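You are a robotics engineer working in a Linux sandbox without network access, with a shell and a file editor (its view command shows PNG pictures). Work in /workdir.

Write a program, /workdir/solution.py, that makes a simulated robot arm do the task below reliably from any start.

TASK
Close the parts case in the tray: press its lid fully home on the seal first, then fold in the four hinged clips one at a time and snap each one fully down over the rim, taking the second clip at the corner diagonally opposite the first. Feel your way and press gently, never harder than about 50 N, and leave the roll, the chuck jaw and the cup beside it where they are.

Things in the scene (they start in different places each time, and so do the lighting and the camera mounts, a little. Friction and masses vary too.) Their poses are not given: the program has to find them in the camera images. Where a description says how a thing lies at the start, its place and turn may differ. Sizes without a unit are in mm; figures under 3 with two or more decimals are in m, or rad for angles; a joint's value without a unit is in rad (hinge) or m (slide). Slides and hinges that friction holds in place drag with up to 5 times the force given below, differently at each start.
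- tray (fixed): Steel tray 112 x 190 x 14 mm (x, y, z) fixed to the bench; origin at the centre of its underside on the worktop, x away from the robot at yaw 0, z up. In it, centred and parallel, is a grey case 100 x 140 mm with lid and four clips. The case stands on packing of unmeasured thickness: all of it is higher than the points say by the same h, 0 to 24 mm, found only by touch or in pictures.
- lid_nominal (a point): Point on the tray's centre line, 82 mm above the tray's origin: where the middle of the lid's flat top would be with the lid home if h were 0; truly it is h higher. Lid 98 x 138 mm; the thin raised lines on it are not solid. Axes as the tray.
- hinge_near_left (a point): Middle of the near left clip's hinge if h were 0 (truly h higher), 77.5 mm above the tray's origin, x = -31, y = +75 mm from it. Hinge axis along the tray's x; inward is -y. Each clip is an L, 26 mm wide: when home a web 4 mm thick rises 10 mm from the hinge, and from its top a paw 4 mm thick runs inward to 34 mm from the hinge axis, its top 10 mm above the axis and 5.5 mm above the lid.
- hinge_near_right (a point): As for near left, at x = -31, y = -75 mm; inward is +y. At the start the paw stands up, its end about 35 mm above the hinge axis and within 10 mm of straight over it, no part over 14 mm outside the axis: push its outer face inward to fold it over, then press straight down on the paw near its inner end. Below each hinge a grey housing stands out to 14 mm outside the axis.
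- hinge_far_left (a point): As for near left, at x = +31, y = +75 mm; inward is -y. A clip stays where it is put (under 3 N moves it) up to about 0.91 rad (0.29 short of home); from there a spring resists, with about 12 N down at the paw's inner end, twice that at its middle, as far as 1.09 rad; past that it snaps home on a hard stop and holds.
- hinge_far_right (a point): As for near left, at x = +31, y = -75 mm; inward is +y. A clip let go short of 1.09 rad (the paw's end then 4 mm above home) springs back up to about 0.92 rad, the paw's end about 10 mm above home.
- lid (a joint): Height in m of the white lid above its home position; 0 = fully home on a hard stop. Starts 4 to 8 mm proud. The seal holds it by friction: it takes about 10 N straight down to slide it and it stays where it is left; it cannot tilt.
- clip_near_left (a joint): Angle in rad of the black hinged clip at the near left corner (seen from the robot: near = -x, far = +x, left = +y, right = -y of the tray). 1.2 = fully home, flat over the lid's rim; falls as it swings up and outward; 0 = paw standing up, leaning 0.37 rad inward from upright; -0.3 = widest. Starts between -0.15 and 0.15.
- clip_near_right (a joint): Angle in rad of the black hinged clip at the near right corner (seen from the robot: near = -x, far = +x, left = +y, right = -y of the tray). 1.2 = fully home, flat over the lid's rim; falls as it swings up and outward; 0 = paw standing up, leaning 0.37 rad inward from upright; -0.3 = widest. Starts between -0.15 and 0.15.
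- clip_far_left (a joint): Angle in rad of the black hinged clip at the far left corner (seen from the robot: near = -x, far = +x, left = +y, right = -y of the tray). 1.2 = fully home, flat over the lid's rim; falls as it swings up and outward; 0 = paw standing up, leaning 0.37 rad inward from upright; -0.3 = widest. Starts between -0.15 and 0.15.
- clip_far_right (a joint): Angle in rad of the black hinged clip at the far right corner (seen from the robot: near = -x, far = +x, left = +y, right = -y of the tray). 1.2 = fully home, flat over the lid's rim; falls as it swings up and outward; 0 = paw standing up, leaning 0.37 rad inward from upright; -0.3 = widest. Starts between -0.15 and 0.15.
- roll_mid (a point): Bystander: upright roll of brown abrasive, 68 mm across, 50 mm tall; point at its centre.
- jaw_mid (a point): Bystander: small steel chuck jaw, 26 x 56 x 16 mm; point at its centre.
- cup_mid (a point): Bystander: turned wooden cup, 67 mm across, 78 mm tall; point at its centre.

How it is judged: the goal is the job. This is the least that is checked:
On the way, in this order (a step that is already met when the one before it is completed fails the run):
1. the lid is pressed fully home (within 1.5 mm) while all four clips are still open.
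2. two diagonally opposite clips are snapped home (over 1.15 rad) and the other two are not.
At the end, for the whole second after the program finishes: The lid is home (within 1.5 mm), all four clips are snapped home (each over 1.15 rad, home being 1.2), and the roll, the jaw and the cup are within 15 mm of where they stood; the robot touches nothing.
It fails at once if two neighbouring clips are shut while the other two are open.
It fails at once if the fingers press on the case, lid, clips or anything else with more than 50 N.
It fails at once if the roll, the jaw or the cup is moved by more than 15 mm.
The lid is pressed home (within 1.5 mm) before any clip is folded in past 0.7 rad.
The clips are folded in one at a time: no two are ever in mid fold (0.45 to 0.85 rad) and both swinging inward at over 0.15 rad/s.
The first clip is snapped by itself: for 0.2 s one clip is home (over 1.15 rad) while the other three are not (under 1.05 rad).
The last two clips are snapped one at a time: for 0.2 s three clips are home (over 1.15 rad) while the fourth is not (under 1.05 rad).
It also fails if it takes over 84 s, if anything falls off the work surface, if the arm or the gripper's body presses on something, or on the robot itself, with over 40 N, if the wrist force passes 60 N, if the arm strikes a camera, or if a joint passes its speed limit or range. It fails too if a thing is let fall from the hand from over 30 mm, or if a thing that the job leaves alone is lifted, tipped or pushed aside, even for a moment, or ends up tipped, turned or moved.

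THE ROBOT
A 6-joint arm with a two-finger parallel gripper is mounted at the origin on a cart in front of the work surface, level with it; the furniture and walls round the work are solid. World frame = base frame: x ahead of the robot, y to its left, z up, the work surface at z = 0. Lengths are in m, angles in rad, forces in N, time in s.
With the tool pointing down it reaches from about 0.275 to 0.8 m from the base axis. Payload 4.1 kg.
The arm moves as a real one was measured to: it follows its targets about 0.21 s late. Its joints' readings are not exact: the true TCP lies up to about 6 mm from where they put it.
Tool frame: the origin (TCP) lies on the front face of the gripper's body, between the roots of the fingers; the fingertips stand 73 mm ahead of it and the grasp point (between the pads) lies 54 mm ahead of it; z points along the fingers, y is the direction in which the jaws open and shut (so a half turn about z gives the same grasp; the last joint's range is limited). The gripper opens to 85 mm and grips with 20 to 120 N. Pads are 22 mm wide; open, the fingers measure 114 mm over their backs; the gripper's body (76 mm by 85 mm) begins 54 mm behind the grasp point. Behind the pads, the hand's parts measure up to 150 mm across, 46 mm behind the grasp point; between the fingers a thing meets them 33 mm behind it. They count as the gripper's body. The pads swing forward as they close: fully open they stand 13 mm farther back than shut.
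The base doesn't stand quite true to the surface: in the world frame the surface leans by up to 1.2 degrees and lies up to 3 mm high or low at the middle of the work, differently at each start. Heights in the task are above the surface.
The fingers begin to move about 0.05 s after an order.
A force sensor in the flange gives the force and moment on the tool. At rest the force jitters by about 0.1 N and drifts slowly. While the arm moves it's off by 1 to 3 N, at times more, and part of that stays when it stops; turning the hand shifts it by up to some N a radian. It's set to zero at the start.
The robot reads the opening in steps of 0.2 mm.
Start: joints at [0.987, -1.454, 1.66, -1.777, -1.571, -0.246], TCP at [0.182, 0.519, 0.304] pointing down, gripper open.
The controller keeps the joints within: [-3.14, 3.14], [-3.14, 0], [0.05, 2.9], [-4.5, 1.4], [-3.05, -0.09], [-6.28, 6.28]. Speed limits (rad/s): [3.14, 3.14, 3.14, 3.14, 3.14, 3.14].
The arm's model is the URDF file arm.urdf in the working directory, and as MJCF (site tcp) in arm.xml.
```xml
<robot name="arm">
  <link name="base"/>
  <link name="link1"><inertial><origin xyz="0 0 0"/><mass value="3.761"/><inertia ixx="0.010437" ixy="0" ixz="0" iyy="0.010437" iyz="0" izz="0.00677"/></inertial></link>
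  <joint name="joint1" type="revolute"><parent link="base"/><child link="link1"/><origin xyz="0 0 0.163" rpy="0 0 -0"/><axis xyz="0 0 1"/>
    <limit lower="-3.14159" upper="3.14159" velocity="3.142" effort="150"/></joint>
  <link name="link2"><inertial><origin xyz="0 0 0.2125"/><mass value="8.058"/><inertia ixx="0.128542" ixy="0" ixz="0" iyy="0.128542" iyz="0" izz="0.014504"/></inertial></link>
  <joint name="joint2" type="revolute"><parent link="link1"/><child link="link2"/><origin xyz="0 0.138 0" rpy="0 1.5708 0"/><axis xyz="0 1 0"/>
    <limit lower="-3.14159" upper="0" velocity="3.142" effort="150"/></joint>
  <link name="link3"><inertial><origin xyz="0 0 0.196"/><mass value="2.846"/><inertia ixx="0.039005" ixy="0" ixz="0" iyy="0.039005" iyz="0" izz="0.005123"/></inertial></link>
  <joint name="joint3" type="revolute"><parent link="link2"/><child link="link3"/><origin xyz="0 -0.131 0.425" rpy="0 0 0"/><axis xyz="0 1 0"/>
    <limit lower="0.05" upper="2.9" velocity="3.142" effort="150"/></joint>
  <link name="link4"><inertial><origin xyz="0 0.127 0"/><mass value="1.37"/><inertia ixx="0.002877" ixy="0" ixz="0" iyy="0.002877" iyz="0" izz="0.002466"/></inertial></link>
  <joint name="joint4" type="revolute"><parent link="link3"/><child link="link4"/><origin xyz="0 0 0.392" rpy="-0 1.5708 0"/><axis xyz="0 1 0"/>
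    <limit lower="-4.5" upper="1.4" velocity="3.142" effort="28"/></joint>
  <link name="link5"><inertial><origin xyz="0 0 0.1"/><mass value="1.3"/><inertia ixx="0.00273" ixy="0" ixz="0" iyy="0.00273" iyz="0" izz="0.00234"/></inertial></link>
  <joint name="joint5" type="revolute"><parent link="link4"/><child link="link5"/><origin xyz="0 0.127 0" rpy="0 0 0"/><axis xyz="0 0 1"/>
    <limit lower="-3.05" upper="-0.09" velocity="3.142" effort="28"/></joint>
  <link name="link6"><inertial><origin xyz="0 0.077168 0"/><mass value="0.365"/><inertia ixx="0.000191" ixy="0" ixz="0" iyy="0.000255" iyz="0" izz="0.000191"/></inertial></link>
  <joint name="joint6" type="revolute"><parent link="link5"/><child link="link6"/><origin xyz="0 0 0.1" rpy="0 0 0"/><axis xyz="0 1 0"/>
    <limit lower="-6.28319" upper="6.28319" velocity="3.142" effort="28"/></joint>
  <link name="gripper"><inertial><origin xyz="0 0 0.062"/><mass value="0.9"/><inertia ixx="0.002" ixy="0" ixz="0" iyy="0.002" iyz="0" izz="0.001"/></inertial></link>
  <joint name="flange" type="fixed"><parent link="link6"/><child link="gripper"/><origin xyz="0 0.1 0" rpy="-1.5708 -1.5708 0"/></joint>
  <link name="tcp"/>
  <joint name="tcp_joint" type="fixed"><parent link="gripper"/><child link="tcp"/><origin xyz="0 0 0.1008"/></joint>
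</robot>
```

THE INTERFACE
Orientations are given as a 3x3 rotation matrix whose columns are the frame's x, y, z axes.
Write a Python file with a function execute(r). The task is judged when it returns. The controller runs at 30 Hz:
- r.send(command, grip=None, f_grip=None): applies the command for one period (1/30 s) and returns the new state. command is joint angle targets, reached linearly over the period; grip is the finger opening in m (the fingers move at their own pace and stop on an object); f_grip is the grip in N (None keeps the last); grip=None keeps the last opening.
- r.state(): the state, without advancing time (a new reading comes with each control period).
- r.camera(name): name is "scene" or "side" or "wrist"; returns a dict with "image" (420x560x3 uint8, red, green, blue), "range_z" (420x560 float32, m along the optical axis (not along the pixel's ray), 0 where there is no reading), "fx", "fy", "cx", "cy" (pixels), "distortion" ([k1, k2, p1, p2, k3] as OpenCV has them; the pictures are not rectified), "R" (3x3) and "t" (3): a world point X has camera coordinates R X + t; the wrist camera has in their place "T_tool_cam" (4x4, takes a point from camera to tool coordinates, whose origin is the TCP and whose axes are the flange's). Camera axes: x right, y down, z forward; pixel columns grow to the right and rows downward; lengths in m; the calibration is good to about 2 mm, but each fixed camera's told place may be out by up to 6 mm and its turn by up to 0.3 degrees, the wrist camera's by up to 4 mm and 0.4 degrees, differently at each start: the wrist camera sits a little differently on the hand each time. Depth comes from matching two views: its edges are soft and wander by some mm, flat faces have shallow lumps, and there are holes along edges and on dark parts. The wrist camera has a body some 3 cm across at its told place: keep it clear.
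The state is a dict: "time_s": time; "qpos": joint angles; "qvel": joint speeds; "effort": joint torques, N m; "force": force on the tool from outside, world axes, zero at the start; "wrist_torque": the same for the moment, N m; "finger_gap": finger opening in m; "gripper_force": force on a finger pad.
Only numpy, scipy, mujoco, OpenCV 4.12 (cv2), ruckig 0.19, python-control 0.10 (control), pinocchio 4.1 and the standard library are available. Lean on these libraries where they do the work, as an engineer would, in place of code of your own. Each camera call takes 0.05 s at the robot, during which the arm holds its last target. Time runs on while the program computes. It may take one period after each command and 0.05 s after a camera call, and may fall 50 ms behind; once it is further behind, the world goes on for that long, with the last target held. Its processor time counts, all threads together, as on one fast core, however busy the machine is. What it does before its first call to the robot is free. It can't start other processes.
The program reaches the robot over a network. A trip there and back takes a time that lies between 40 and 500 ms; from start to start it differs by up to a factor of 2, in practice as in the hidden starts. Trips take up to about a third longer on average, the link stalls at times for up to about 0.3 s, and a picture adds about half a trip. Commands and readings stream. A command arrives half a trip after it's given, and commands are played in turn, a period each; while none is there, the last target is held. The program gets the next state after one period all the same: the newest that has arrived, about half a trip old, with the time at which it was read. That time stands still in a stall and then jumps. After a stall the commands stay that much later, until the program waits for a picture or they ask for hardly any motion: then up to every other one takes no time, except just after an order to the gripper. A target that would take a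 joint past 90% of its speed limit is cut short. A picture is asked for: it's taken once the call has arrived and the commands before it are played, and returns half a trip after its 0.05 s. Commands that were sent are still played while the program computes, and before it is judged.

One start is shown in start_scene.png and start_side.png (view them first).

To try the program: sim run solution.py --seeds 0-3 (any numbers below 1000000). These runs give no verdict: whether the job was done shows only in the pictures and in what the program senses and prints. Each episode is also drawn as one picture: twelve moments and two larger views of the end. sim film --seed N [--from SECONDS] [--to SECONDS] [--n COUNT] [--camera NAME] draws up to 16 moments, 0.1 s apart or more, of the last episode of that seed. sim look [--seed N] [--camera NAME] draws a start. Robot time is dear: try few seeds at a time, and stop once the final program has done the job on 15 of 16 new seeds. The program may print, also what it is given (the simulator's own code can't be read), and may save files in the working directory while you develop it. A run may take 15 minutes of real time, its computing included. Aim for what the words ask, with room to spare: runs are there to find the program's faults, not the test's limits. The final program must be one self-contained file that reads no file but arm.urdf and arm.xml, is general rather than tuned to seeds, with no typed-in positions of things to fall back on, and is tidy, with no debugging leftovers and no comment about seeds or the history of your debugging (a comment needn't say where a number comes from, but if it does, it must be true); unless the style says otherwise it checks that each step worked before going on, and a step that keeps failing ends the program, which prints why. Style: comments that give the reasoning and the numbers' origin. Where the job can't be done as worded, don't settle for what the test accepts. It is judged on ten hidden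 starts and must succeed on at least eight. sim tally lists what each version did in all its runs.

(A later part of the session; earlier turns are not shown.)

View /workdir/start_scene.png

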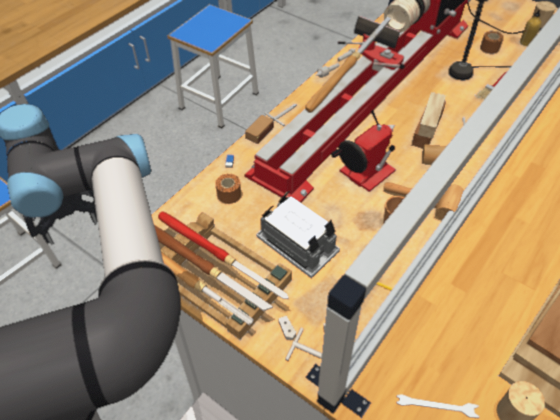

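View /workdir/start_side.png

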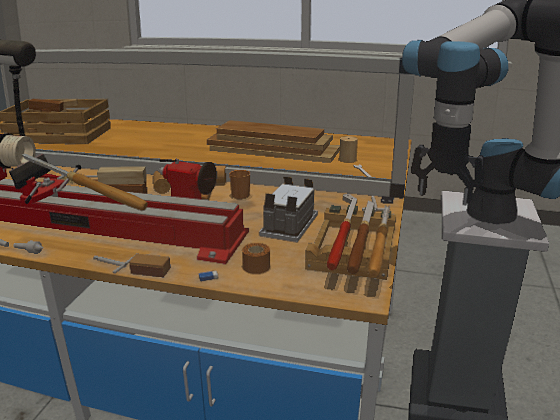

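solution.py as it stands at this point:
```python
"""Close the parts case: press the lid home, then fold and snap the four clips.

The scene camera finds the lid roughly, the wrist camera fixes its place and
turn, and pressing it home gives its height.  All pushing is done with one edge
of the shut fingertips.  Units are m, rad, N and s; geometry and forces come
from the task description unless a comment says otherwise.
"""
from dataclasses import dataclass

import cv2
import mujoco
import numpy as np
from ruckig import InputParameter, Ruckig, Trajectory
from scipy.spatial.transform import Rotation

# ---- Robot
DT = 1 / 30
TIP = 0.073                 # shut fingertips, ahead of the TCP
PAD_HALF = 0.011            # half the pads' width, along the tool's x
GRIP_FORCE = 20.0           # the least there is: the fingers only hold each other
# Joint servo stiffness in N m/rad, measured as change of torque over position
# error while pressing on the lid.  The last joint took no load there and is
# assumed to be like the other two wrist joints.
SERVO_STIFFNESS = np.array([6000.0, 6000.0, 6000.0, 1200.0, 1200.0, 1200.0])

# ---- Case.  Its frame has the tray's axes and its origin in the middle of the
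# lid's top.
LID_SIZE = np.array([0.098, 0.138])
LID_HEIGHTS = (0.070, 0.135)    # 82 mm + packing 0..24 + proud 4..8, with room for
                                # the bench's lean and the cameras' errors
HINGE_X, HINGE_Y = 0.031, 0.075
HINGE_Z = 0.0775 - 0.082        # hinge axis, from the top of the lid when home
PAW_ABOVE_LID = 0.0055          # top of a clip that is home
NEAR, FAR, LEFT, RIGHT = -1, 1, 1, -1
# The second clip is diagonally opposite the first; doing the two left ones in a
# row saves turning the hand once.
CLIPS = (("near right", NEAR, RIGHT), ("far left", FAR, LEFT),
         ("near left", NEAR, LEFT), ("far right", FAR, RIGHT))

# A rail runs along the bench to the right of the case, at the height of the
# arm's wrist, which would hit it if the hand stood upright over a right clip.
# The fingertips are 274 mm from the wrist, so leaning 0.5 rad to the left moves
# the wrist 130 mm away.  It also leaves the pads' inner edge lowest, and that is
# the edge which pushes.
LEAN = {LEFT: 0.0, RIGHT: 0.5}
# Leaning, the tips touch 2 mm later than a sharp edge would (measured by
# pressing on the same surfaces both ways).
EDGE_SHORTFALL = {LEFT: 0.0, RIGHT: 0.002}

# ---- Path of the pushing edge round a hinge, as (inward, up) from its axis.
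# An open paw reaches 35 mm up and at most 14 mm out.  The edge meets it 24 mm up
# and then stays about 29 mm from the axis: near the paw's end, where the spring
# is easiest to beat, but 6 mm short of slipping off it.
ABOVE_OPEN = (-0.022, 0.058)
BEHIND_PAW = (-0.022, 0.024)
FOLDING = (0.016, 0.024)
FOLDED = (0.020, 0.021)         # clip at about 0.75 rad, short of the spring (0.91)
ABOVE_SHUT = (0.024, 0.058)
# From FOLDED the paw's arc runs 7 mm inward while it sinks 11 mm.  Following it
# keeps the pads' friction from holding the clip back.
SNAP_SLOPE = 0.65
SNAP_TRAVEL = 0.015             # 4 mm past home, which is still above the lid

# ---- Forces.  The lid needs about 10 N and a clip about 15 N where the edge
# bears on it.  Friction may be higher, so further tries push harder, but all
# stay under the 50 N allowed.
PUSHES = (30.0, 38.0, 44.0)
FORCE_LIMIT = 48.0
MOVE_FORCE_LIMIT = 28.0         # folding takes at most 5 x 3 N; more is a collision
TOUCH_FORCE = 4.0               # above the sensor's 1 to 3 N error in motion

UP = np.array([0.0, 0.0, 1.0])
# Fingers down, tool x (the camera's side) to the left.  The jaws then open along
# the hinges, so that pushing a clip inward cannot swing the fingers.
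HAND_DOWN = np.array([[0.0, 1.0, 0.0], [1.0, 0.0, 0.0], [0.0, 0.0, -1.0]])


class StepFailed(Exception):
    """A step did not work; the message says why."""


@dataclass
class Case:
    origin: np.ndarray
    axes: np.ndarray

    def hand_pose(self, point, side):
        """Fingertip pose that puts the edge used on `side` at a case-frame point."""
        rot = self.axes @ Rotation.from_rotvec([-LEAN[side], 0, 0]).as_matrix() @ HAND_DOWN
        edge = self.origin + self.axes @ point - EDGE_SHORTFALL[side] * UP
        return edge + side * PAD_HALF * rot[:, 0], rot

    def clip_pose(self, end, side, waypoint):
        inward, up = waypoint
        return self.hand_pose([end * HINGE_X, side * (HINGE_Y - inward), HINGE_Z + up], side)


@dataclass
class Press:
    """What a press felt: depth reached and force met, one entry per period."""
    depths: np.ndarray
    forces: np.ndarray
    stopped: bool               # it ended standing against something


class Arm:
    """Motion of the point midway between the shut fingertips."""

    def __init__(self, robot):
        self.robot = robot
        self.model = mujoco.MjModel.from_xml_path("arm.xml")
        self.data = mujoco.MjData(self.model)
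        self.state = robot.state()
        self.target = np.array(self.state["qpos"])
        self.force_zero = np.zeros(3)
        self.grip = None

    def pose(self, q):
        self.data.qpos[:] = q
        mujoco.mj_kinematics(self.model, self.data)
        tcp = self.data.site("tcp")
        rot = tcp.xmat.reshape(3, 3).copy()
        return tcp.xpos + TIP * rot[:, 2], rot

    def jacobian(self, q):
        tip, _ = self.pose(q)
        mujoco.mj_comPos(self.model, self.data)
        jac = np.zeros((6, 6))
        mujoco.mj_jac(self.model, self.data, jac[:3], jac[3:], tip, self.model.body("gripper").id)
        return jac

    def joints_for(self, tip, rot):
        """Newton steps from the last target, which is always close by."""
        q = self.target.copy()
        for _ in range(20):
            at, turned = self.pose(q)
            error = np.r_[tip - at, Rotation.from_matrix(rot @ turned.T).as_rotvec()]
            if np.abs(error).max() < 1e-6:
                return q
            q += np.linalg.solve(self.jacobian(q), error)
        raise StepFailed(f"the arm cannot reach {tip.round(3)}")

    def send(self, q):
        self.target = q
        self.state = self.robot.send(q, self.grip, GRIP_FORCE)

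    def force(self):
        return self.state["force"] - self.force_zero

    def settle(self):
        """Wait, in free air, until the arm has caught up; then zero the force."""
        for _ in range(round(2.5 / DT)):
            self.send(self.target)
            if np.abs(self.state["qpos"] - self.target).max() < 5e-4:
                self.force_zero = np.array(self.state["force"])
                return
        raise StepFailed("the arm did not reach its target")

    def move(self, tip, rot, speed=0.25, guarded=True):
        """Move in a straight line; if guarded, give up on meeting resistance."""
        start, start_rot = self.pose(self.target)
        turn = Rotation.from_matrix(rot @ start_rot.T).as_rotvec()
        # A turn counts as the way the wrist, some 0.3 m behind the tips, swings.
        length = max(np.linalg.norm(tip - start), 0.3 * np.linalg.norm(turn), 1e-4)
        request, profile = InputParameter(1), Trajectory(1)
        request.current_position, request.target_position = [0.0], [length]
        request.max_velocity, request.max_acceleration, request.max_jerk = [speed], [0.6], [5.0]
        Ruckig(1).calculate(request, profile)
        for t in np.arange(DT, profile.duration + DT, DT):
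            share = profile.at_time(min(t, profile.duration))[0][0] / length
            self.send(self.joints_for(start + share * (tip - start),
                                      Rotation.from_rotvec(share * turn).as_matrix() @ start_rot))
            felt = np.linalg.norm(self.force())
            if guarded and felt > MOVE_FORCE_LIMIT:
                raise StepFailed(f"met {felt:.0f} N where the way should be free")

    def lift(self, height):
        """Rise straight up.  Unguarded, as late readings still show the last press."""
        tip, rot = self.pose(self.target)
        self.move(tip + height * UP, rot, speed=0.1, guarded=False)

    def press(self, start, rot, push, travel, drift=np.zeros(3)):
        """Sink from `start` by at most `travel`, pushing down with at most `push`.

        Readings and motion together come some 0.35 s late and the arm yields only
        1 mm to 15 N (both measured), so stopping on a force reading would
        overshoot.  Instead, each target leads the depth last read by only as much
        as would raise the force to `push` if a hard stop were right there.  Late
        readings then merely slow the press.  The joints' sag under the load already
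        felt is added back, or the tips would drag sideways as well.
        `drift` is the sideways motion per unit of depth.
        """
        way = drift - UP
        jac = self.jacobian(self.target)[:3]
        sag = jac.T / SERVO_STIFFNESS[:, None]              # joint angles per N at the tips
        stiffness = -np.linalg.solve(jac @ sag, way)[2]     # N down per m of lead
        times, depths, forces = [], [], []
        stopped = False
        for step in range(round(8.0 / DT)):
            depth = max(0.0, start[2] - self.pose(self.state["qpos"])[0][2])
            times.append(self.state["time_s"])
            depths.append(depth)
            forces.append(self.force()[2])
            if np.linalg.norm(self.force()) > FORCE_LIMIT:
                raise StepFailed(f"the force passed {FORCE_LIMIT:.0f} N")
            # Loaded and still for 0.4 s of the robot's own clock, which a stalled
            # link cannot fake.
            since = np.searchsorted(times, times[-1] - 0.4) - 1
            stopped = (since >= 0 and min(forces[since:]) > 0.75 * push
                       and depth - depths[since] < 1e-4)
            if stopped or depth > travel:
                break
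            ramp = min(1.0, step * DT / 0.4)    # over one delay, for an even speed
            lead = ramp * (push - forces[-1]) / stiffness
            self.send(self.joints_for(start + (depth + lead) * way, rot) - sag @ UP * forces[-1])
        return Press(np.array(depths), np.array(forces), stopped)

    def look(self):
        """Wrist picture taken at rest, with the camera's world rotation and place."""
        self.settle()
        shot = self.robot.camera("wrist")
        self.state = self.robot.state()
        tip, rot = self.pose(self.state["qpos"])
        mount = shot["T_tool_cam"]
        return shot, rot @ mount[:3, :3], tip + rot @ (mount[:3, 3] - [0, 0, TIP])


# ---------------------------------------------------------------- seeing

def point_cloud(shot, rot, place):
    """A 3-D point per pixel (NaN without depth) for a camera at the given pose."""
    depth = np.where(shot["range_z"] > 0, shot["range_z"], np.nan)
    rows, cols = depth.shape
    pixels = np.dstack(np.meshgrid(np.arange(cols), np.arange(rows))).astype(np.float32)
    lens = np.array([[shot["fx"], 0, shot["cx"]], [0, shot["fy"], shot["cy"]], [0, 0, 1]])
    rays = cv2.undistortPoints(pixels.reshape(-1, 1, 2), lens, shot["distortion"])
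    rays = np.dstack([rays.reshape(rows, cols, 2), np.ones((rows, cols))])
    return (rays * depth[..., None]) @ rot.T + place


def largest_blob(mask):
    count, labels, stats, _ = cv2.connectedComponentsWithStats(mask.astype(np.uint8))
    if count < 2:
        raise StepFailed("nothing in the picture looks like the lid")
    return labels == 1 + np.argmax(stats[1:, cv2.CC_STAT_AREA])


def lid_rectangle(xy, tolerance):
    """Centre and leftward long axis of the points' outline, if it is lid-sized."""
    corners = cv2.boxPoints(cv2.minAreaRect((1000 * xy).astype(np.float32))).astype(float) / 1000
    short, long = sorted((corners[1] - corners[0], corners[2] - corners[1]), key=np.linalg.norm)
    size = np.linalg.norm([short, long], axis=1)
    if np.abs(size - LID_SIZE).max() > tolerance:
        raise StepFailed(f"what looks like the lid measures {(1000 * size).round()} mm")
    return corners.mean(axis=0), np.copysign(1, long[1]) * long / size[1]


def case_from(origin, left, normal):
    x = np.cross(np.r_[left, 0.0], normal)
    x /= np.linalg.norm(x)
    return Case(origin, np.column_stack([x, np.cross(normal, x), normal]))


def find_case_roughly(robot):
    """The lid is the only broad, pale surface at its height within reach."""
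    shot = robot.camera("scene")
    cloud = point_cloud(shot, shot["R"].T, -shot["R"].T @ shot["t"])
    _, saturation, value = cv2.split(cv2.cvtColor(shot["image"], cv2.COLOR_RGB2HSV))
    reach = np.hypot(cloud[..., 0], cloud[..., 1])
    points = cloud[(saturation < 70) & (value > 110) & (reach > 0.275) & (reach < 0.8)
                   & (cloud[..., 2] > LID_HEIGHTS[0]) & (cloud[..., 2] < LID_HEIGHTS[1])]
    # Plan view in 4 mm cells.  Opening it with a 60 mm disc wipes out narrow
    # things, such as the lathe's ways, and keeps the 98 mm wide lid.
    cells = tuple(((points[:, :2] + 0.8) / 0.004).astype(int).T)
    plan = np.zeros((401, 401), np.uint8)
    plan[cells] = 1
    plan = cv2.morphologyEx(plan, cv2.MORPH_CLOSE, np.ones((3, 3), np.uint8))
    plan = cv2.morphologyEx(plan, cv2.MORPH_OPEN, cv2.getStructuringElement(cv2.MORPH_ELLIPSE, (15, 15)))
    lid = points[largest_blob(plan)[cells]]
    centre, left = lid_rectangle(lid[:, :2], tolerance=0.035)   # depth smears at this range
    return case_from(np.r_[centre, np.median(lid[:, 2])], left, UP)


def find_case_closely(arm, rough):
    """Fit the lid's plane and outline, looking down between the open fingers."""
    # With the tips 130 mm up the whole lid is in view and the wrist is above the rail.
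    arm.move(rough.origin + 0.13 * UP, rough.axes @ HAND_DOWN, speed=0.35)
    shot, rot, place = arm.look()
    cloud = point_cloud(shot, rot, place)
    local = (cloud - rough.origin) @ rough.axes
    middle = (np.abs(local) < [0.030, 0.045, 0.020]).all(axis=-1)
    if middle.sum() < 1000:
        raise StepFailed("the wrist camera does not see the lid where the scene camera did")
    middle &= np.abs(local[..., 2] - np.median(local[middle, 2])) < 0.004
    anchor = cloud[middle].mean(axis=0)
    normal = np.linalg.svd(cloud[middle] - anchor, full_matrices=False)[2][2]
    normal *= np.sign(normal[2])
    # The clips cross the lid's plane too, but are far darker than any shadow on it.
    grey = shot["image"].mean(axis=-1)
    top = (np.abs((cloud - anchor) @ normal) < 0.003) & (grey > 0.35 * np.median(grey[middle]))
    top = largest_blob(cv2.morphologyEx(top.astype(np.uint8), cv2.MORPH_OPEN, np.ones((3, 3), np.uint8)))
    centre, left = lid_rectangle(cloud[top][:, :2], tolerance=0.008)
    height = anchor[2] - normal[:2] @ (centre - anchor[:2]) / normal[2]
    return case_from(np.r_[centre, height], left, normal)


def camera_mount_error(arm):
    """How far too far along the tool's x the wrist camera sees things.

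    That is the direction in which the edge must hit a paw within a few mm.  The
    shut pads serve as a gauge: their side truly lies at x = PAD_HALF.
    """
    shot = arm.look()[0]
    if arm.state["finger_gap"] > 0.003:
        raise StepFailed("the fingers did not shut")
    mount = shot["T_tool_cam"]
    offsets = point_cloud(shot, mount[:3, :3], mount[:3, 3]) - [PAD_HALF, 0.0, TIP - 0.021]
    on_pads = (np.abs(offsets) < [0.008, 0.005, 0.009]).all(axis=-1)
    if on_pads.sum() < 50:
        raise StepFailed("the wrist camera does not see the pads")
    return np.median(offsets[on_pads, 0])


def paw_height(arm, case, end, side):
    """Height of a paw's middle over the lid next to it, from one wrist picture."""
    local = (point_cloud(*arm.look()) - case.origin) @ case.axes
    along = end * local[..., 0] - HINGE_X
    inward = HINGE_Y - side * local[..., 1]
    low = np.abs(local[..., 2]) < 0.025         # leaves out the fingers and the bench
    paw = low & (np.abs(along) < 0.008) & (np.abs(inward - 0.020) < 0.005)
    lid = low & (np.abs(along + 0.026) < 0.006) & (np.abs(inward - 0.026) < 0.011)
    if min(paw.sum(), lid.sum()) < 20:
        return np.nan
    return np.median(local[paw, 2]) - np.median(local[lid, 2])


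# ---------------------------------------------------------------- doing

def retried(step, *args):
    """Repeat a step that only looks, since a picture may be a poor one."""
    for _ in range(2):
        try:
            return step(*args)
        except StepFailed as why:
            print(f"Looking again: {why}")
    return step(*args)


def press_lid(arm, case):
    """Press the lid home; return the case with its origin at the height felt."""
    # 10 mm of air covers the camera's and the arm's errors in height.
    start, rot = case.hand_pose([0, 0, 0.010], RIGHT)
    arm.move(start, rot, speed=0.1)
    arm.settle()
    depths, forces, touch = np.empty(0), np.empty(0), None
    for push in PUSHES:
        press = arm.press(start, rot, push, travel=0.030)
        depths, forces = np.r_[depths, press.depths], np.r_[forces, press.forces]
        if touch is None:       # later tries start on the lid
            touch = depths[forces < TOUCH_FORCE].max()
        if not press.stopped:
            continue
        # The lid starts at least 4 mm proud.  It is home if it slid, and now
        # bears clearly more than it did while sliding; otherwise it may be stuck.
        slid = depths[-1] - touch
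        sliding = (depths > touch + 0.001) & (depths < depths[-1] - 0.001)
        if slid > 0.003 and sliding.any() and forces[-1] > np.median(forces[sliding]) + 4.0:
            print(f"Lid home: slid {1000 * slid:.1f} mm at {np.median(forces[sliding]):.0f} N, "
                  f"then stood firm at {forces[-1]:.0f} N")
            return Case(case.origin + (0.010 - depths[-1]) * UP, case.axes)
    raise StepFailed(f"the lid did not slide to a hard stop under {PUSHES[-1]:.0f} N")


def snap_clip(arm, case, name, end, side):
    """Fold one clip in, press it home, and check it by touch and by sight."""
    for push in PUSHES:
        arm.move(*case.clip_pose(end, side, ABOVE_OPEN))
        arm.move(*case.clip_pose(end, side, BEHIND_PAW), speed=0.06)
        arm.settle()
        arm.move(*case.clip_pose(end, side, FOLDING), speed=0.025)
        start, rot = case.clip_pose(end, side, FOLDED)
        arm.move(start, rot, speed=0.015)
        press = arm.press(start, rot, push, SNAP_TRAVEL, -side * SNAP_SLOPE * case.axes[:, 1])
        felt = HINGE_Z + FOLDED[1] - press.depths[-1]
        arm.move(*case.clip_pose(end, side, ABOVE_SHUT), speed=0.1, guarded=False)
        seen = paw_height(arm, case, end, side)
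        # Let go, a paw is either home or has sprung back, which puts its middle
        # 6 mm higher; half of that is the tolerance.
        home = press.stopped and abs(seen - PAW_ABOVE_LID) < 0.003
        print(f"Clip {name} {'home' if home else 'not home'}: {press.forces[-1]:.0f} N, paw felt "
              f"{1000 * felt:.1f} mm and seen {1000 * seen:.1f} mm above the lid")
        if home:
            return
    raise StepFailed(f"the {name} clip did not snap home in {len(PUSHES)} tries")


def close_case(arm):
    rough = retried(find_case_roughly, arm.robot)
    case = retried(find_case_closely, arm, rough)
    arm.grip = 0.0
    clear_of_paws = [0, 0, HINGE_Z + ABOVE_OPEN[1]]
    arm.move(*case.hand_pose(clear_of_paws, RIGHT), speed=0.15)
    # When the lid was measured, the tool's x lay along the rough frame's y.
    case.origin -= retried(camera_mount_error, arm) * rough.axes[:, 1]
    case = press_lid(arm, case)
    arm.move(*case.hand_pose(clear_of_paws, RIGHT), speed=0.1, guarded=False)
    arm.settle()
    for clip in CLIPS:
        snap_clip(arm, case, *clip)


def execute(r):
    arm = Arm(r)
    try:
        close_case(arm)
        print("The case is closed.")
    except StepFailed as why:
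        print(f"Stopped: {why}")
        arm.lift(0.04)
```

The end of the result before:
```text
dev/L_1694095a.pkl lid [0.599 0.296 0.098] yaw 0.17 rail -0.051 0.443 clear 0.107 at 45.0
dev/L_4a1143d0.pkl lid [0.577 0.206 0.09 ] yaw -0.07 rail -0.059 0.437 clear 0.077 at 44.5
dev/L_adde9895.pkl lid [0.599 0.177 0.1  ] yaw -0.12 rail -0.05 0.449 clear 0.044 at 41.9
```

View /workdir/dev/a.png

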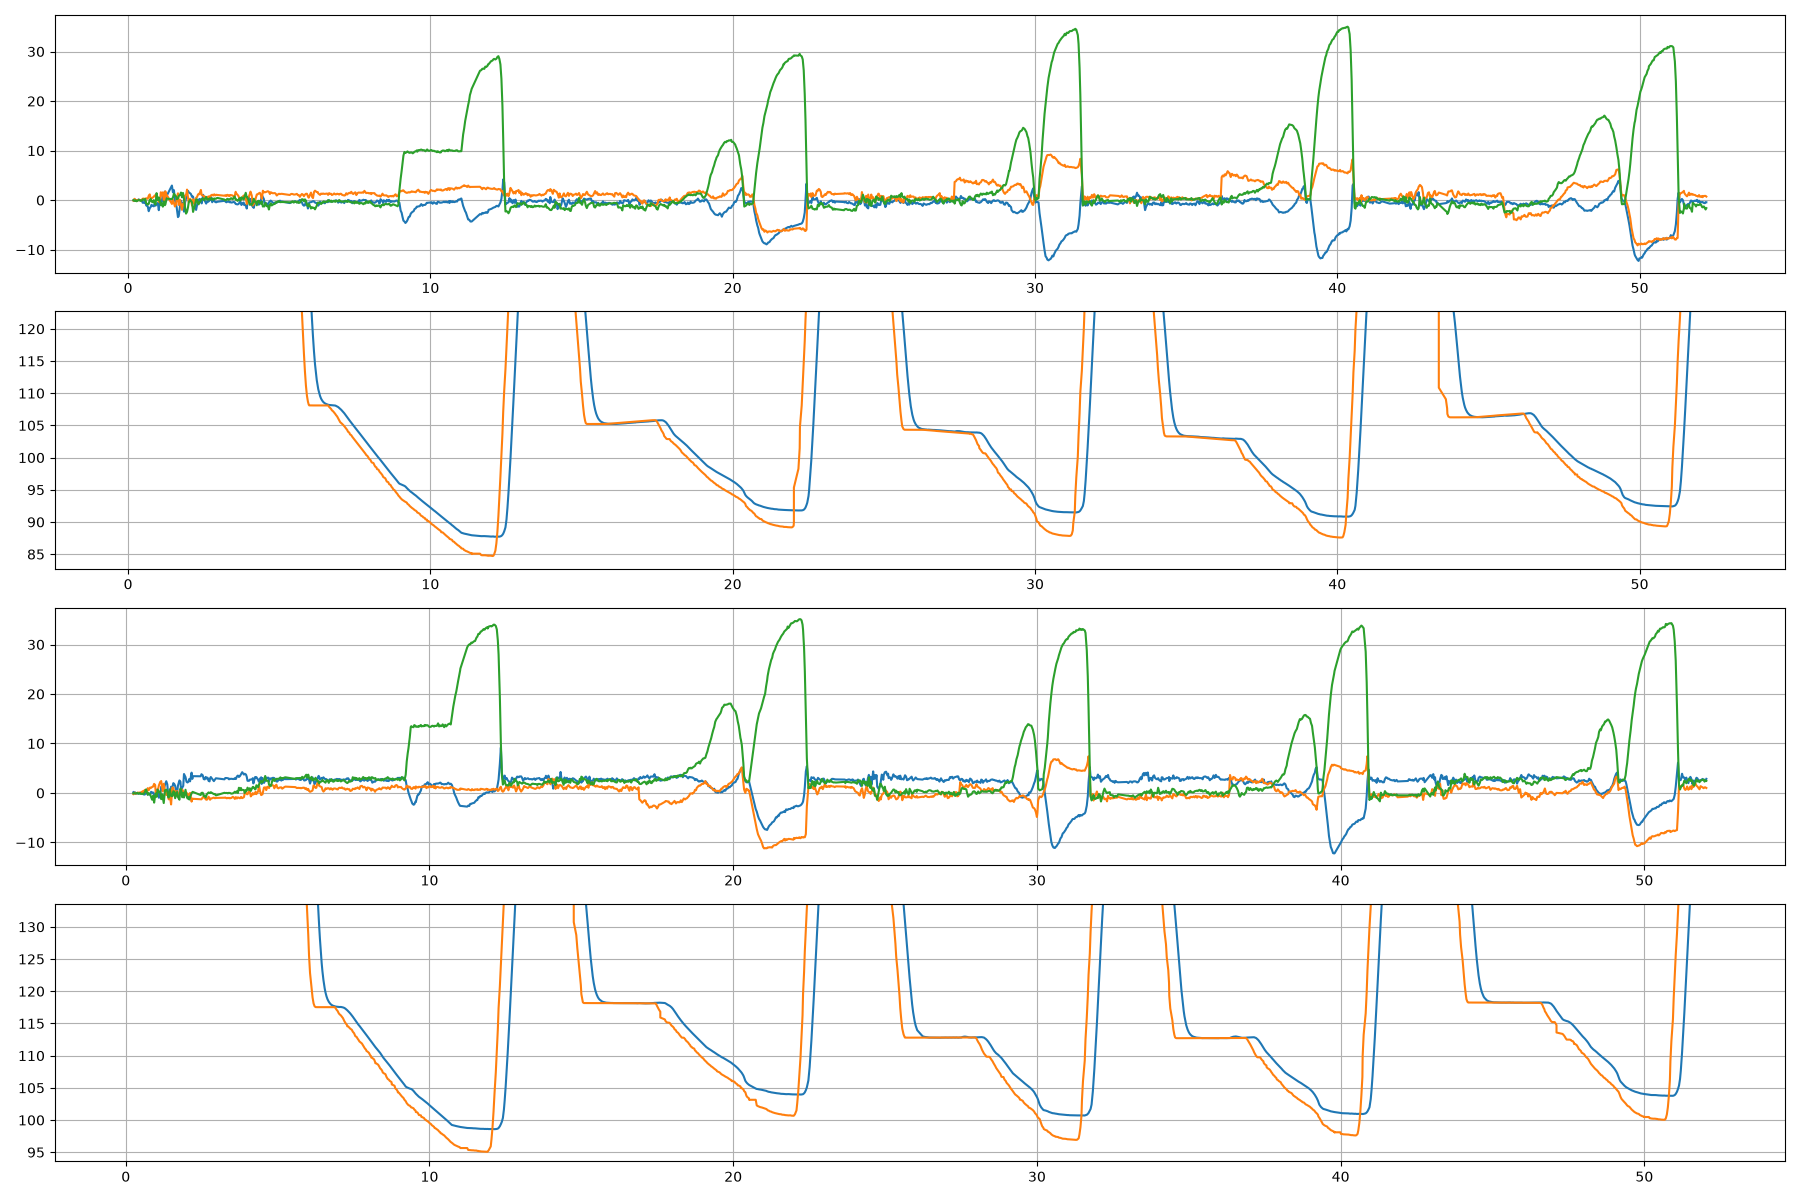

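```bash
cd /workdir; python - <<'E'
s=open('solution.py').read()
s=s.replace('''but all
# stay under the 50 N allowed.
PUSHES = (30.0, 38.0, 44.0)
FORCE_LIMIT = 48.0''','''but all
# stay under the 50 N allowed even when a press ends 5 N high (the most measured).
PUSHES = (30.0, 36.0, 41.0)
FORCE_LIMIT = 47.0''')
s=s.replace("comes to rest","comes to rest")
open('solution.py','w').write(s)
open('dev/off.py','w').write(s+'''
_c=camera_mount_error
def camera_mount_error(a): return _c(a)+0.005
''')
open('dev/weak.py','w').write(s+'''
PUSHES=(7.,30.,36.)
CLIPS=CLIPS[:2]
''')
E
sim run dev/off.py --seeds 9; sim run dev/weak.py --seeds 10
```

```text
seed 9: ran (55.18 s)
  peaks (forces smoothed over 0.04 s; joint_speed as a share of its limit): {'wrist_N': 37.33, 'joint_speed': 0.29}
  printed:
    Lid home: slid 8.7 mm at 11 N, then stood firm at 31 N
    Clip near right home: 34 N, paw felt 5.6 mm and seen 5.8 mm above the lid
    Clip far left home: 32 N, paw felt 5.1 mm and seen 5.6 mm above the lid
    Clip near left home: 31 N, paw felt 5.5 mm and seen 5.7 mm above the lid
    Clip far right home: 33 N, paw felt 5.2 mm and seen 5.5 mm above the lid
    The case is closed.
seed 9 drawn, picture: /workdir/pics/film_10_9.png
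1 run
seed 10: ran (51.39 s)
  peaks (forces smoothed over 0.04 s; joint_speed as a share of its limit): {'wrist_N': 34.09, 'joint_speed': 0.28}
  printed:
    Lid home: slid 8.4 mm at 11 N, then stood firm at 30 N
    Clip near right home: 6 N, paw felt 12.5 mm and seen 4.9 mm above the lid
    Clip far left not home: 8 N, paw felt 11.8 mm and seen 11.1 mm above the lid
    Clip far left home: 33 N, paw felt 5.3 mm and seen 5.7 mm above the lid
    The case is closed.
seed 10 drawn, picture: /workdir/pics/film_11_10.png
1 run
```

```bash
cd /workdir; python - <<'E'
s=open('solution.py').read()
s=s.replace('''    return np.median(local[paw, 2]) - np.median(local[lid, 2])''','''    # A slanting view also sees the lid under a raised paw, so take the upper points.
    return np.percentile(local[paw, 2], 85) - np.median(local[lid, 2])''')
s=s.replace('''        # Let go, a paw is either home or has sprung back, which puts its middle
        # 6 mm higher; half of that is the tolerance.
        home = press.stopped and abs(seen - PAW_ABOVE_LID) < 0.003
''','''        # Under the edge, a clip that has not snapped is at least 3 mm above home.
        # Let go, it springs back, which puts the paw's middle 6 mm above home.
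        home = (press.stopped and felt < PAW_ABOVE_LID + 0.0025
                and abs(seen - PAW_ABOVE_LID) < 0.003)
''')
open('solution.py','w').write(s)
open('dev/weak.py','w').write(s+'''
PUSHES=(7.,30.,36.)
CLIPS=CLIPS[:1]
''')
open('dev/off.py','w').write(s+'''
_c=camera_mount_error
def camera_mount_error(a): return _c(a)-0.005
''')
E
sim run dev/weak.py --seeds 10; sim run dev/off.py --seeds 11
```

```text
seed 10: ran (40.38 s)
  peaks (forces smoothed over 0.04 s; joint_speed as a share of its limit): {'wrist_N': 31.96, 'joint_speed': 0.28}
  printed:
    Lid home: slid 8.4 mm at 11 N, then stood firm at 30 N
    Clip near right not home: 6 N, paw felt 12.5 mm and seen 13.2 mm above the lid
    Clip near right home: 31 N, paw felt 5.4 mm and seen 6.3 mm above the lid
    The case is closed.
seed 10 drawn, picture: /workdir/pics/film_12_10.png
1 run
seed 11: ran (52.21 s)
  peaks (forces smoothed over 0.04 s; joint_speed as a share of its limit): {'wrist_N': 35.46, 'joint_speed': 0.23}
  printed:
    Lid home: slid 5.4 mm at 11 N, then stood firm at 30 N
    Clip near right home: 31 N, paw felt 5.5 mm and seen 6.0 mm above the lid
    Clip far left home: 33 N, paw felt 5.2 mm and seen 6.4 mm above the lid
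    Clip near left home: 34 N, paw felt 5.9 mm and seen 6.3 mm above the lid
    Clip far right home: 32 N, paw felt 4.8 mm and seen 6.2 mm above the lid
    The case is closed.
seed 11 drawn, picture: /workdir/pics/film_13_11.png
1 run
```

```bash
cd /workdir; sed -i "s|How far too far along the tool's x the wrist camera sees things.|Error along the tool's x in where the wrist camera sees things.|" solution.py; sim run solution.py --seeds 100-107
```

```text
seed 100: ran (50.11 s)
  peaks (forces smoothed over 0.04 s; joint_speed as a share of its limit): {'wrist_N': 34.56, 'joint_speed': 0.21}
  printed:
    Lid home: slid 8.6 mm at 11 N, then stood firm at 30 N
    Clip near right home: 32 N, paw felt 5.5 mm and seen 6.2 mm above the lid
    Clip far left home: 32 N, paw felt 5.2 mm and seen 6.5 mm above the lid
    Clip near left home: 33 N, paw felt 5.4 mm and seen 6.4 mm above the lid
    Clip far right home: 32 N, paw felt 5.3 mm and seen 6.4 mm above the lid
    The case is closed.
seed 101: ran (51.39 s)
  peaks (forces smoothed over 0.04 s; joint_speed as a share of its limit): {'wrist_N': 36.05, 'joint_speed': 0.3}
  printed:
    Lid home: slid 6.5 mm at 11 N, then stood firm at 31 N
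    Clip near right home: 33 N, paw felt 5.2 mm and seen 6.2 mm above the lid
    Clip far left home: 33 N, paw felt 5.6 mm and seen 6.4 mm above the lid
    Clip near left home: 33 N, paw felt 5.9 mm and seen 6.4 mm above the lid
    Clip far right home: 33 N, paw felt 4.9 mm and seen 6.1 mm above the lid
    The case is closed.
seed 102: ran (51.91 s)
  peaks (forces smoothed over 0.04 s; joint_speed as a share of its limit): {'wrist_N': 35.58, 'joint_speed': 0.3}
  printed:
    Lid home: slid 7.2 mm at 11 N, then stood firm at 30 N
    Clip near right home: 32 N, paw felt 5.5 mm and seen 6.2 mm above the lid
    Clip far left home: 33 N, paw felt 5.2 mm and seen 6.8 mm above the lid
    Clip near left home: 34 N, paw felt 5.5 mm and seen 6.6 mm above the lid
    Clip far right home: 32 N, paw felt 5.2 mm and seen 6.5 mm above the lid
    The case is closed.
seed 103: ran (55.53 s)
  peaks (forces smoothed over 0.04 s; joint_speed as a share of its limit): {'wrist_N': 37.3, 'joint_speed': 0.33}
  printed:
    Lid home: slid 7.6 mm at 11 N, then stood firm at 30 N
    Clip near right home: 32 N, paw felt 5.3 mm and seen 6.2 mm above the lid
    Clip far left home: 33 N, paw felt 5.3 mm and seen 6.4 mm above the lid
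    Clip near left home: 35 N, paw felt 5.7 mm and seen 6.4 mm above the lid
    Clip far right home: 32 N, paw felt 5.0 mm and seen 6.2 mm above the lid
    The case is closed.
seed 104: ran (50.69 s)
  peaks (forces smoothed over 0.04 s; joint_speed as a share of its limit): {'wrist_N': 35.2, 'joint_speed': 0.26}
  printed:
    Lid home: slid 6.6 mm at 11 N, then stood firm at 31 N
    Clip near right home: 30 N, paw felt 5.7 mm and seen 6.0 mm above the lid
    Clip far left home: 33 N, paw felt 5.1 mm and seen 6.4 mm above the lid
    Clip near left home: 33 N, paw felt 5.4 mm and seen 6.3 mm above the lid
    Clip far right home: 32 N, paw felt 5.3 mm and seen 6.2 mm above the lid
    The case is closed.
seed 105: ran (54.13 s)
  peaks (forces smoothed over 0.04 s; joint_speed as a share of its limit): {'wrist_N': 33.66, 'joint_speed': 0.28}
  printed:
    Lid home: slid 7.1 mm at 11 N, then stood firm at 30 N
    Clip near right home: 31 N, paw felt 5.4 mm and seen 6.2 mm above the lid
    Clip far left home: 32 N, paw felt 5.4 mm and seen 6.5 mm above the lid
    Clip near left home: 32 N, paw felt 5.5 mm and seen 6.5 mm above the lid
    Clip far right home: 31 N, paw felt 5.3 mm and seen 6.1 mm above the lid
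    The case is closed.
seed 106: ran (53.77 s)
  peaks (forces smoothed over 0.04 s; joint_speed as a share of its limit): {'wrist_N': 36.77, 'joint_speed': 0.27}
  printed:
    Lid home: slid 5.7 mm at 11 N, then stood firm at 30 N
    Clip near right home: 30 N, paw felt 5.3 mm and seen 6.3 mm above the lid
    Clip far left home: 35 N, paw felt 5.4 mm and seen 6.6 mm above the lid
    Clip near left home: 35 N, paw felt 5.2 mm and seen 6.3 mm above the lid
    Clip far right home: 31 N, paw felt 5.5 mm and seen 6.4 mm above the lid
    The case is closed.
seed 107: ran (53.83 s)
  peaks (forces smoothed over 0.04 s; joint_speed as a share of its limit): {'wrist_N': 33.73, 'joint_speed': 0.27}
  printed:
    Lid home: slid 5.6 mm at 11 N, then stood firm at 30 N
    Clip near right home: 32 N, paw felt 5.5 mm and seen 6.4 mm above the lid
    Clip far left home: 32 N, paw felt 5.2 mm and seen 6.4 mm above the lid
    Clip near left home: 32 N, paw felt 5.2 mm and seen 6.5 mm above the lid
    Clip far right home: 31 N, paw felt 5.5 mm and seen 6.2 mm above the lid
    The case is closed.
seed 100 drawn, picture: /workdir/pics/film_21_100.png
seed 101 drawn, picture: /workdir/pics/film_21_101.png
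seed 102 drawn, picture: /workdir/pics/film_21_102.png
seed 103 drawn, picture: /workdir/pics/film_21_103.png
seed 104 drawn, picture: /workdir/pics/film_21_104.png
seed 105 drawn, picture: /workdir/pics/film_21_105.png
seed 106 drawn, picture: /workdir/pics/film_21_106.png
seed 107 drawn, picture: /workdir/pics/film_21_107.png
8 run
```

```bash
cd /workdir; sim run solution.py --seeds 108-115 | grep -v drawn; python -c "
import cv2,glob,numpy as np
I=[cv2.imread(glob.glob('pics/film_*_%d.png'%s)[0])[675:,600:][130:330,170:470] for s in range(100,116)]
I=[cv2.resize(i,None,fx=1.5,fy=1.5) for i in I]
cv2.imwrite('dev/a.png',np.vstack([np.hstack(I[i:i+4]) for i in (0,4,8,12)]))"; sim tally
```

View /workdir/dev/a.png

View /workdir/pics/film_21_103.png

```text
seed 108: ran (52.31 s)
  peaks (forces smoothed over 0.04 s; joint_speed as a share of its limit): {'wrist_N': 36.86, 'joint_speed': 0.29}
  printed:
    Lid home: slid 8.5 mm at 11 N, then stood firm at 29 N
    Clip near right home: 32 N, paw felt 5.6 mm and seen 6.2 mm above the lid
    Clip far left home: 34 N, paw felt 5.1 mm and seen 6.4 mm above the lid
    Clip near left home: 35 N, paw felt 5.4 mm and seen 6.4 mm above the lid
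    Clip far right home: 32 N, paw felt 5.2 mm and seen 6.2 mm above the lid
    The case is closed.
seed 109: ran (53.38 s)
  peaks (forces smoothed over 0.04 s; joint_speed as a share of its limit): {'wrist_N': 37.08, 'joint_speed': 0.25}
  printed:
    Lid home: slid 7.0 mm at 11 N, then stood firm at 29 N
    Clip near right home: 34 N, paw felt 5.6 mm and seen 6.1 mm above the lid
    Clip far left home: 31 N, paw felt 5.0 mm and seen 6.5 mm above the lid
    Clip near left home: 32 N, paw felt 5.7 mm and seen 6.9 mm above the lid
    Clip far right home: 35 N, paw felt 4.9 mm and seen 6.2 mm above the lid
    The case is closed.
seed 110: ran (53.58 s)
  peaks (forces smoothed over 0.04 s; joint_speed as a share of its limit): {'wrist_N': 37.82, 'joint_speed': 0.29}
  printed:
    Lid home: slid 7.8 mm at 11 N, then stood firm at 29 N
    Clip near right home: 30 N, paw felt 5.5 mm and seen 6.0 mm above the lid
    Clip far left home: 36 N, paw felt 5.1 mm and seen 6.3 mm above the lid
    Clip near left home: 34 N, paw felt 5.3 mm and seen 6.3 mm above the lid
    Clip far right home: 32 N, paw felt 5.3 mm and seen 5.9 mm above the lid
    The case is closed.
seed 111: ran (55.03 s)
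  peaks (forces smoothed over 0.04 s; joint_speed as a share of its limit): {'wrist_N': 36.67, 'joint_speed': 0.28}
  printed:
    Lid home: slid 9.0 mm at 11 N, then stood firm at 31 N
    Clip near right home: 31 N, paw felt 5.6 mm and seen 6.3 mm above the lid
    Clip far left home: 35 N, paw felt 5.0 mm and seen 6.3 mm above the lid
    Clip near left home: 34 N, paw felt 5.3 mm and seen 6.5 mm above the lid
    Clip far right home: 32 N, paw felt 5.4 mm and seen 6.2 mm above the lid
    The case is closed.
seed 112: ran (50.03 s)
  peaks (forces smoothed over 0.04 s; joint_speed as a share of its limit): {'wrist_N': 34.56, 'joint_speed': 0.23}
  printed:
    Lid home: slid 6.1 mm at 11 N, then stood firm at 30 N
    Clip near right home: 32 N, paw felt 5.6 mm and seen 6.5 mm above the lid
    Clip far left home: 31 N, paw felt 5.1 mm and seen 6.5 mm above the lid
    Clip near left home: 31 N, paw felt 5.3 mm and seen 6.6 mm above the lid
    Clip far right home: 33 N, paw felt 5.4 mm and seen 6.0 mm above the lid
    The case is closed.
seed 113: ran (54.95 s)
  peaks (forces smoothed over 0.04 s; joint_speed as a share of its limit): {'wrist_N': 35.57, 'joint_speed': 0.28}
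  printed:
    Lid home: slid 5.7 mm at 11 N, then stood firm at 30 N
    Clip near right home: 31 N, paw felt 5.8 mm and seen 6.1 mm above the lid
    Clip far left home: 33 N, paw felt 4.9 mm and seen 6.6 mm above the lid
    Clip near left home: 34 N, paw felt 5.7 mm and seen 6.8 mm above the lid
    Clip far right home: 30 N, paw felt 5.1 mm and seen 6.0 mm above the lid
    The case is closed.
seed 114: ran (51.34 s)
  peaks (forces smoothed over 0.04 s; joint_speed as a share of its limit): {'wrist_N': 36.58, 'joint_speed': 0.32}
  printed:
    Lid home: slid 7.1 mm at 11 N, then stood firm at 30 N
    Clip near right home: 32 N, paw felt 5.4 mm and seen 6.3 mm above the lid
    Clip far left home: 35 N, paw felt 5.2 mm and seen 6.4 mm above the lid
    Clip near left home: 34 N, paw felt 5.4 mm and seen 6.4 mm above the lid
    Clip far right home: 33 N, paw felt 5.2 mm and seen 6.1 mm above the lid
    The case is closed.
seed 115: ran (54.78 s)
  peaks (forces smoothed over 0.04 s; joint_speed as a share of its limit): {'wrist_N': 37.75, 'joint_speed': 0.28}
  printed:
    Lid home: slid 6.6 mm at 11 N, then stood firm at 31 N
    Clip near right home: 30 N, paw felt 5.7 mm and seen 6.4 mm above the lid
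    Clip far left home: 32 N, paw felt 5.1 mm and seen 6.9 mm above the lid
    Clip near left home: 35 N, paw felt 5.1 mm and seen 6.7 mm above the lid
    Clip far right home: 31 N, paw felt 5.5 mm and seen 6.4 mm above the lid
    The case is closed.
8 run
version 1, dev/grab.py: 4 runs, on seeds 0-3; peak wrist force 0 N, highest fall 0 mm, largest shift of a thing to be left alone 0 mm
version 2, dev/e1.py: 1 runs, on seeds 6; peak wrist force 39 N, highest fall 0 mm, largest shift of a thing to be left alone 0 mm
version 3, dev/logged.py: 1 runs, on seeds 6; peak wrist force 46 N, highest fall 0 mm, largest shift of a thing to be left alone 0 mm
version 4, dev/logged.py: 3 runs, on seeds 6-8; peak wrist force 35 N, highest fall 0 mm, largest shift of a thing to be left alone 0 mm
version 5, dev/off.py: 1 runs, on seeds 9; peak wrist force 37 N, highest fall 0 mm, largest shift of a thing to be left alone 0 mm
version 6, dev/weak.py: 1 runs, on seeds 10; peak wrist force 34 N, highest fall 0 mm, largest shift of a thing to be left alone 0 mm
version 7, dev/weak.py: 1 runs, on seeds 10; peak wrist force 32 N, highest fall 0 mm, largest shift of a thing to be left alone 0 mm
version 8, dev/off.py: 1 runs, on seeds 11; peak wrist force 36 N, highest fall 0 mm, largest shift of a thing to be left alone 0 mm
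version 9, solution.py as it stands: 16 runs, on seeds 100-115; peak wrist force 38 N, highest fall 0 mm, largest shift of a thing to be left alone 0 mm
```

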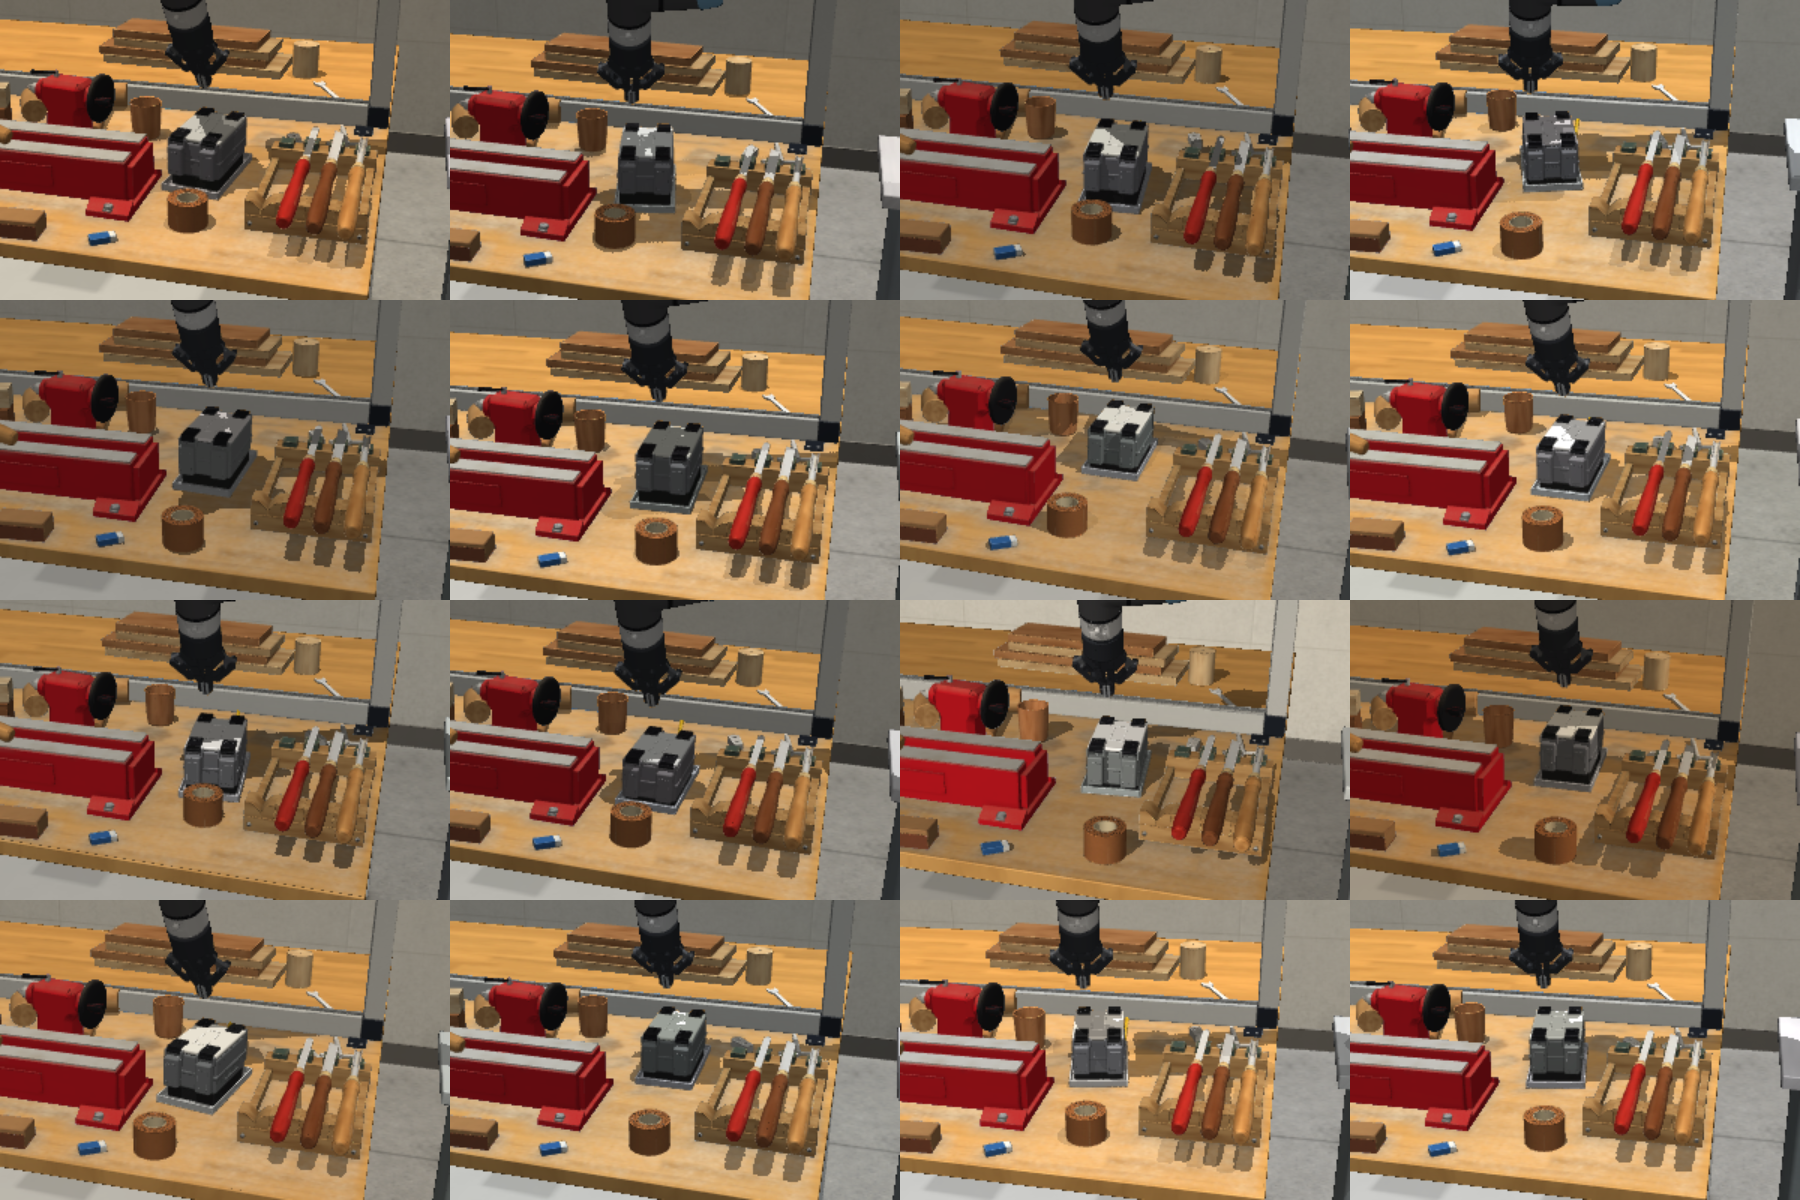

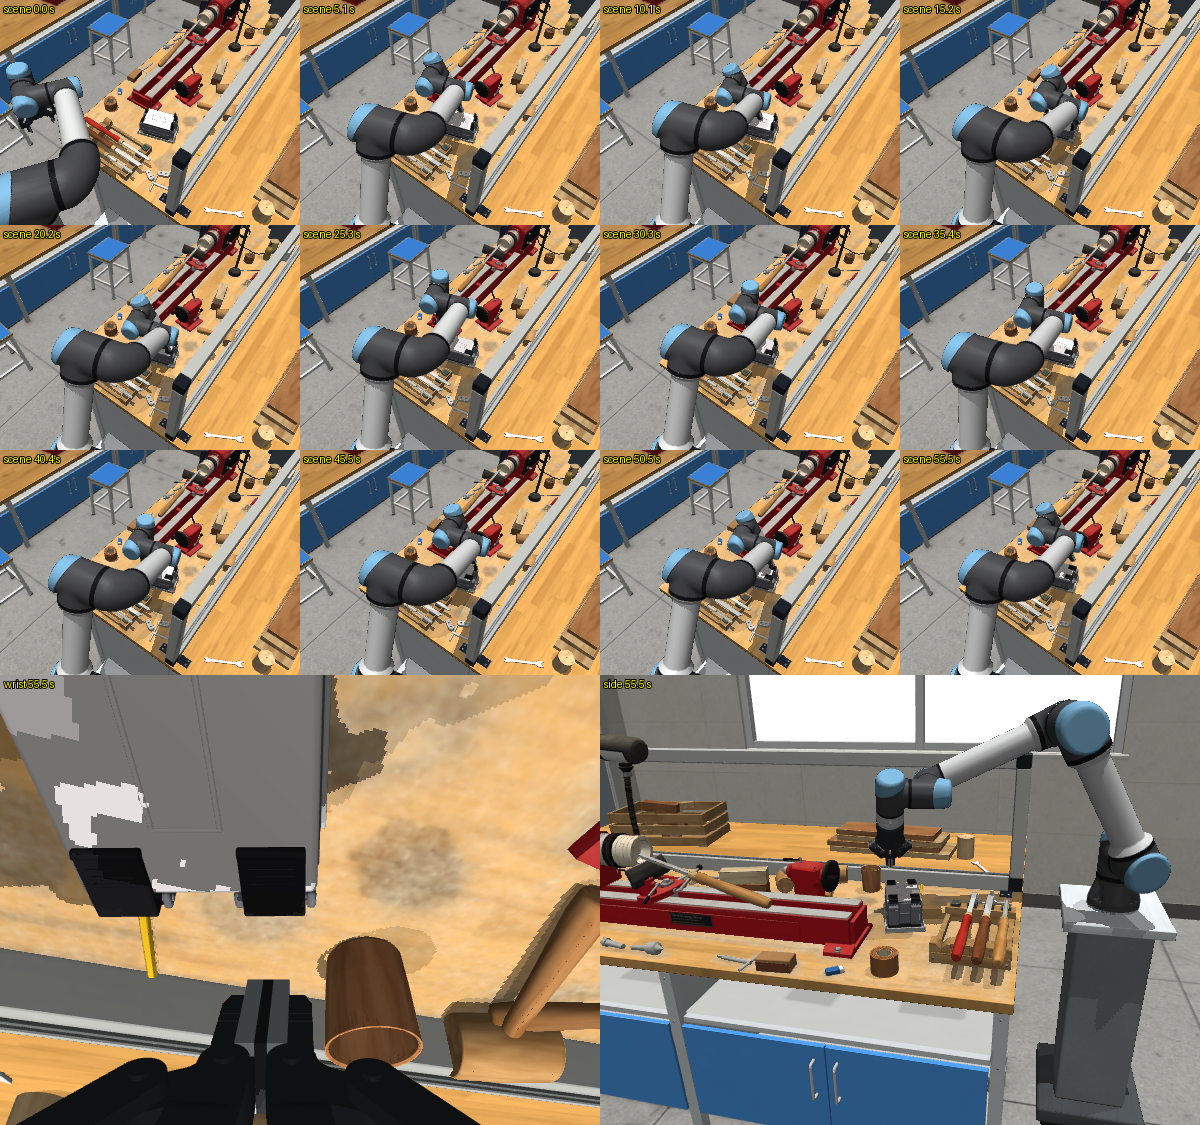

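```bash
cd /workdir; python - <<'E'
import ast
s=open('solution.py').read()
t=s.replace("# stay under the 50 N allowed even when a press ends 5 N high (the most measured).","# stay under the 50 N allowed even with the 8 N of excess, side load included,\n# that was the most measured on a 30 N push.")
assert t!=s and ast.dump(ast.parse(s))==ast.dump(ast.parse(t))
open('solution.py','w').write(t)
E
sed -n 64,78p solution.py; rm -rf __pycache__
```

```text
# ---- Forces.  The lid needs about 10 N and a clip about 15 N where the edge
# bears on it.  Friction may be higher, so further tries push harder, but all
# stay under the 50 N allowed even with the 8 N of excess, side load included,
# that was the most measured on a 30 N push.
PUSHES = (30.0, 36.0, 41.0)
FORCE_LIMIT = 47.0
MOVE_FORCE_LIMIT = 28.0         # folding takes at most 5 x 3 N; more is a collision
TOUCH_FORCE = 4.0               # above the sensor's 1 to 3 N error in motion

UP = np.array([0.0, 0.0, 1.0])
# Fingers down, tool x (the camera's side) to the left.  The jaws then open along
# the hinges, so that pushing a clip inward cannot swing the fingers.
HAND_DOWN = np.array([[0.0, 1.0, 0.0], [1.0, 0.0, 0.0], [0.0, 0.0, -1.0]])
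```

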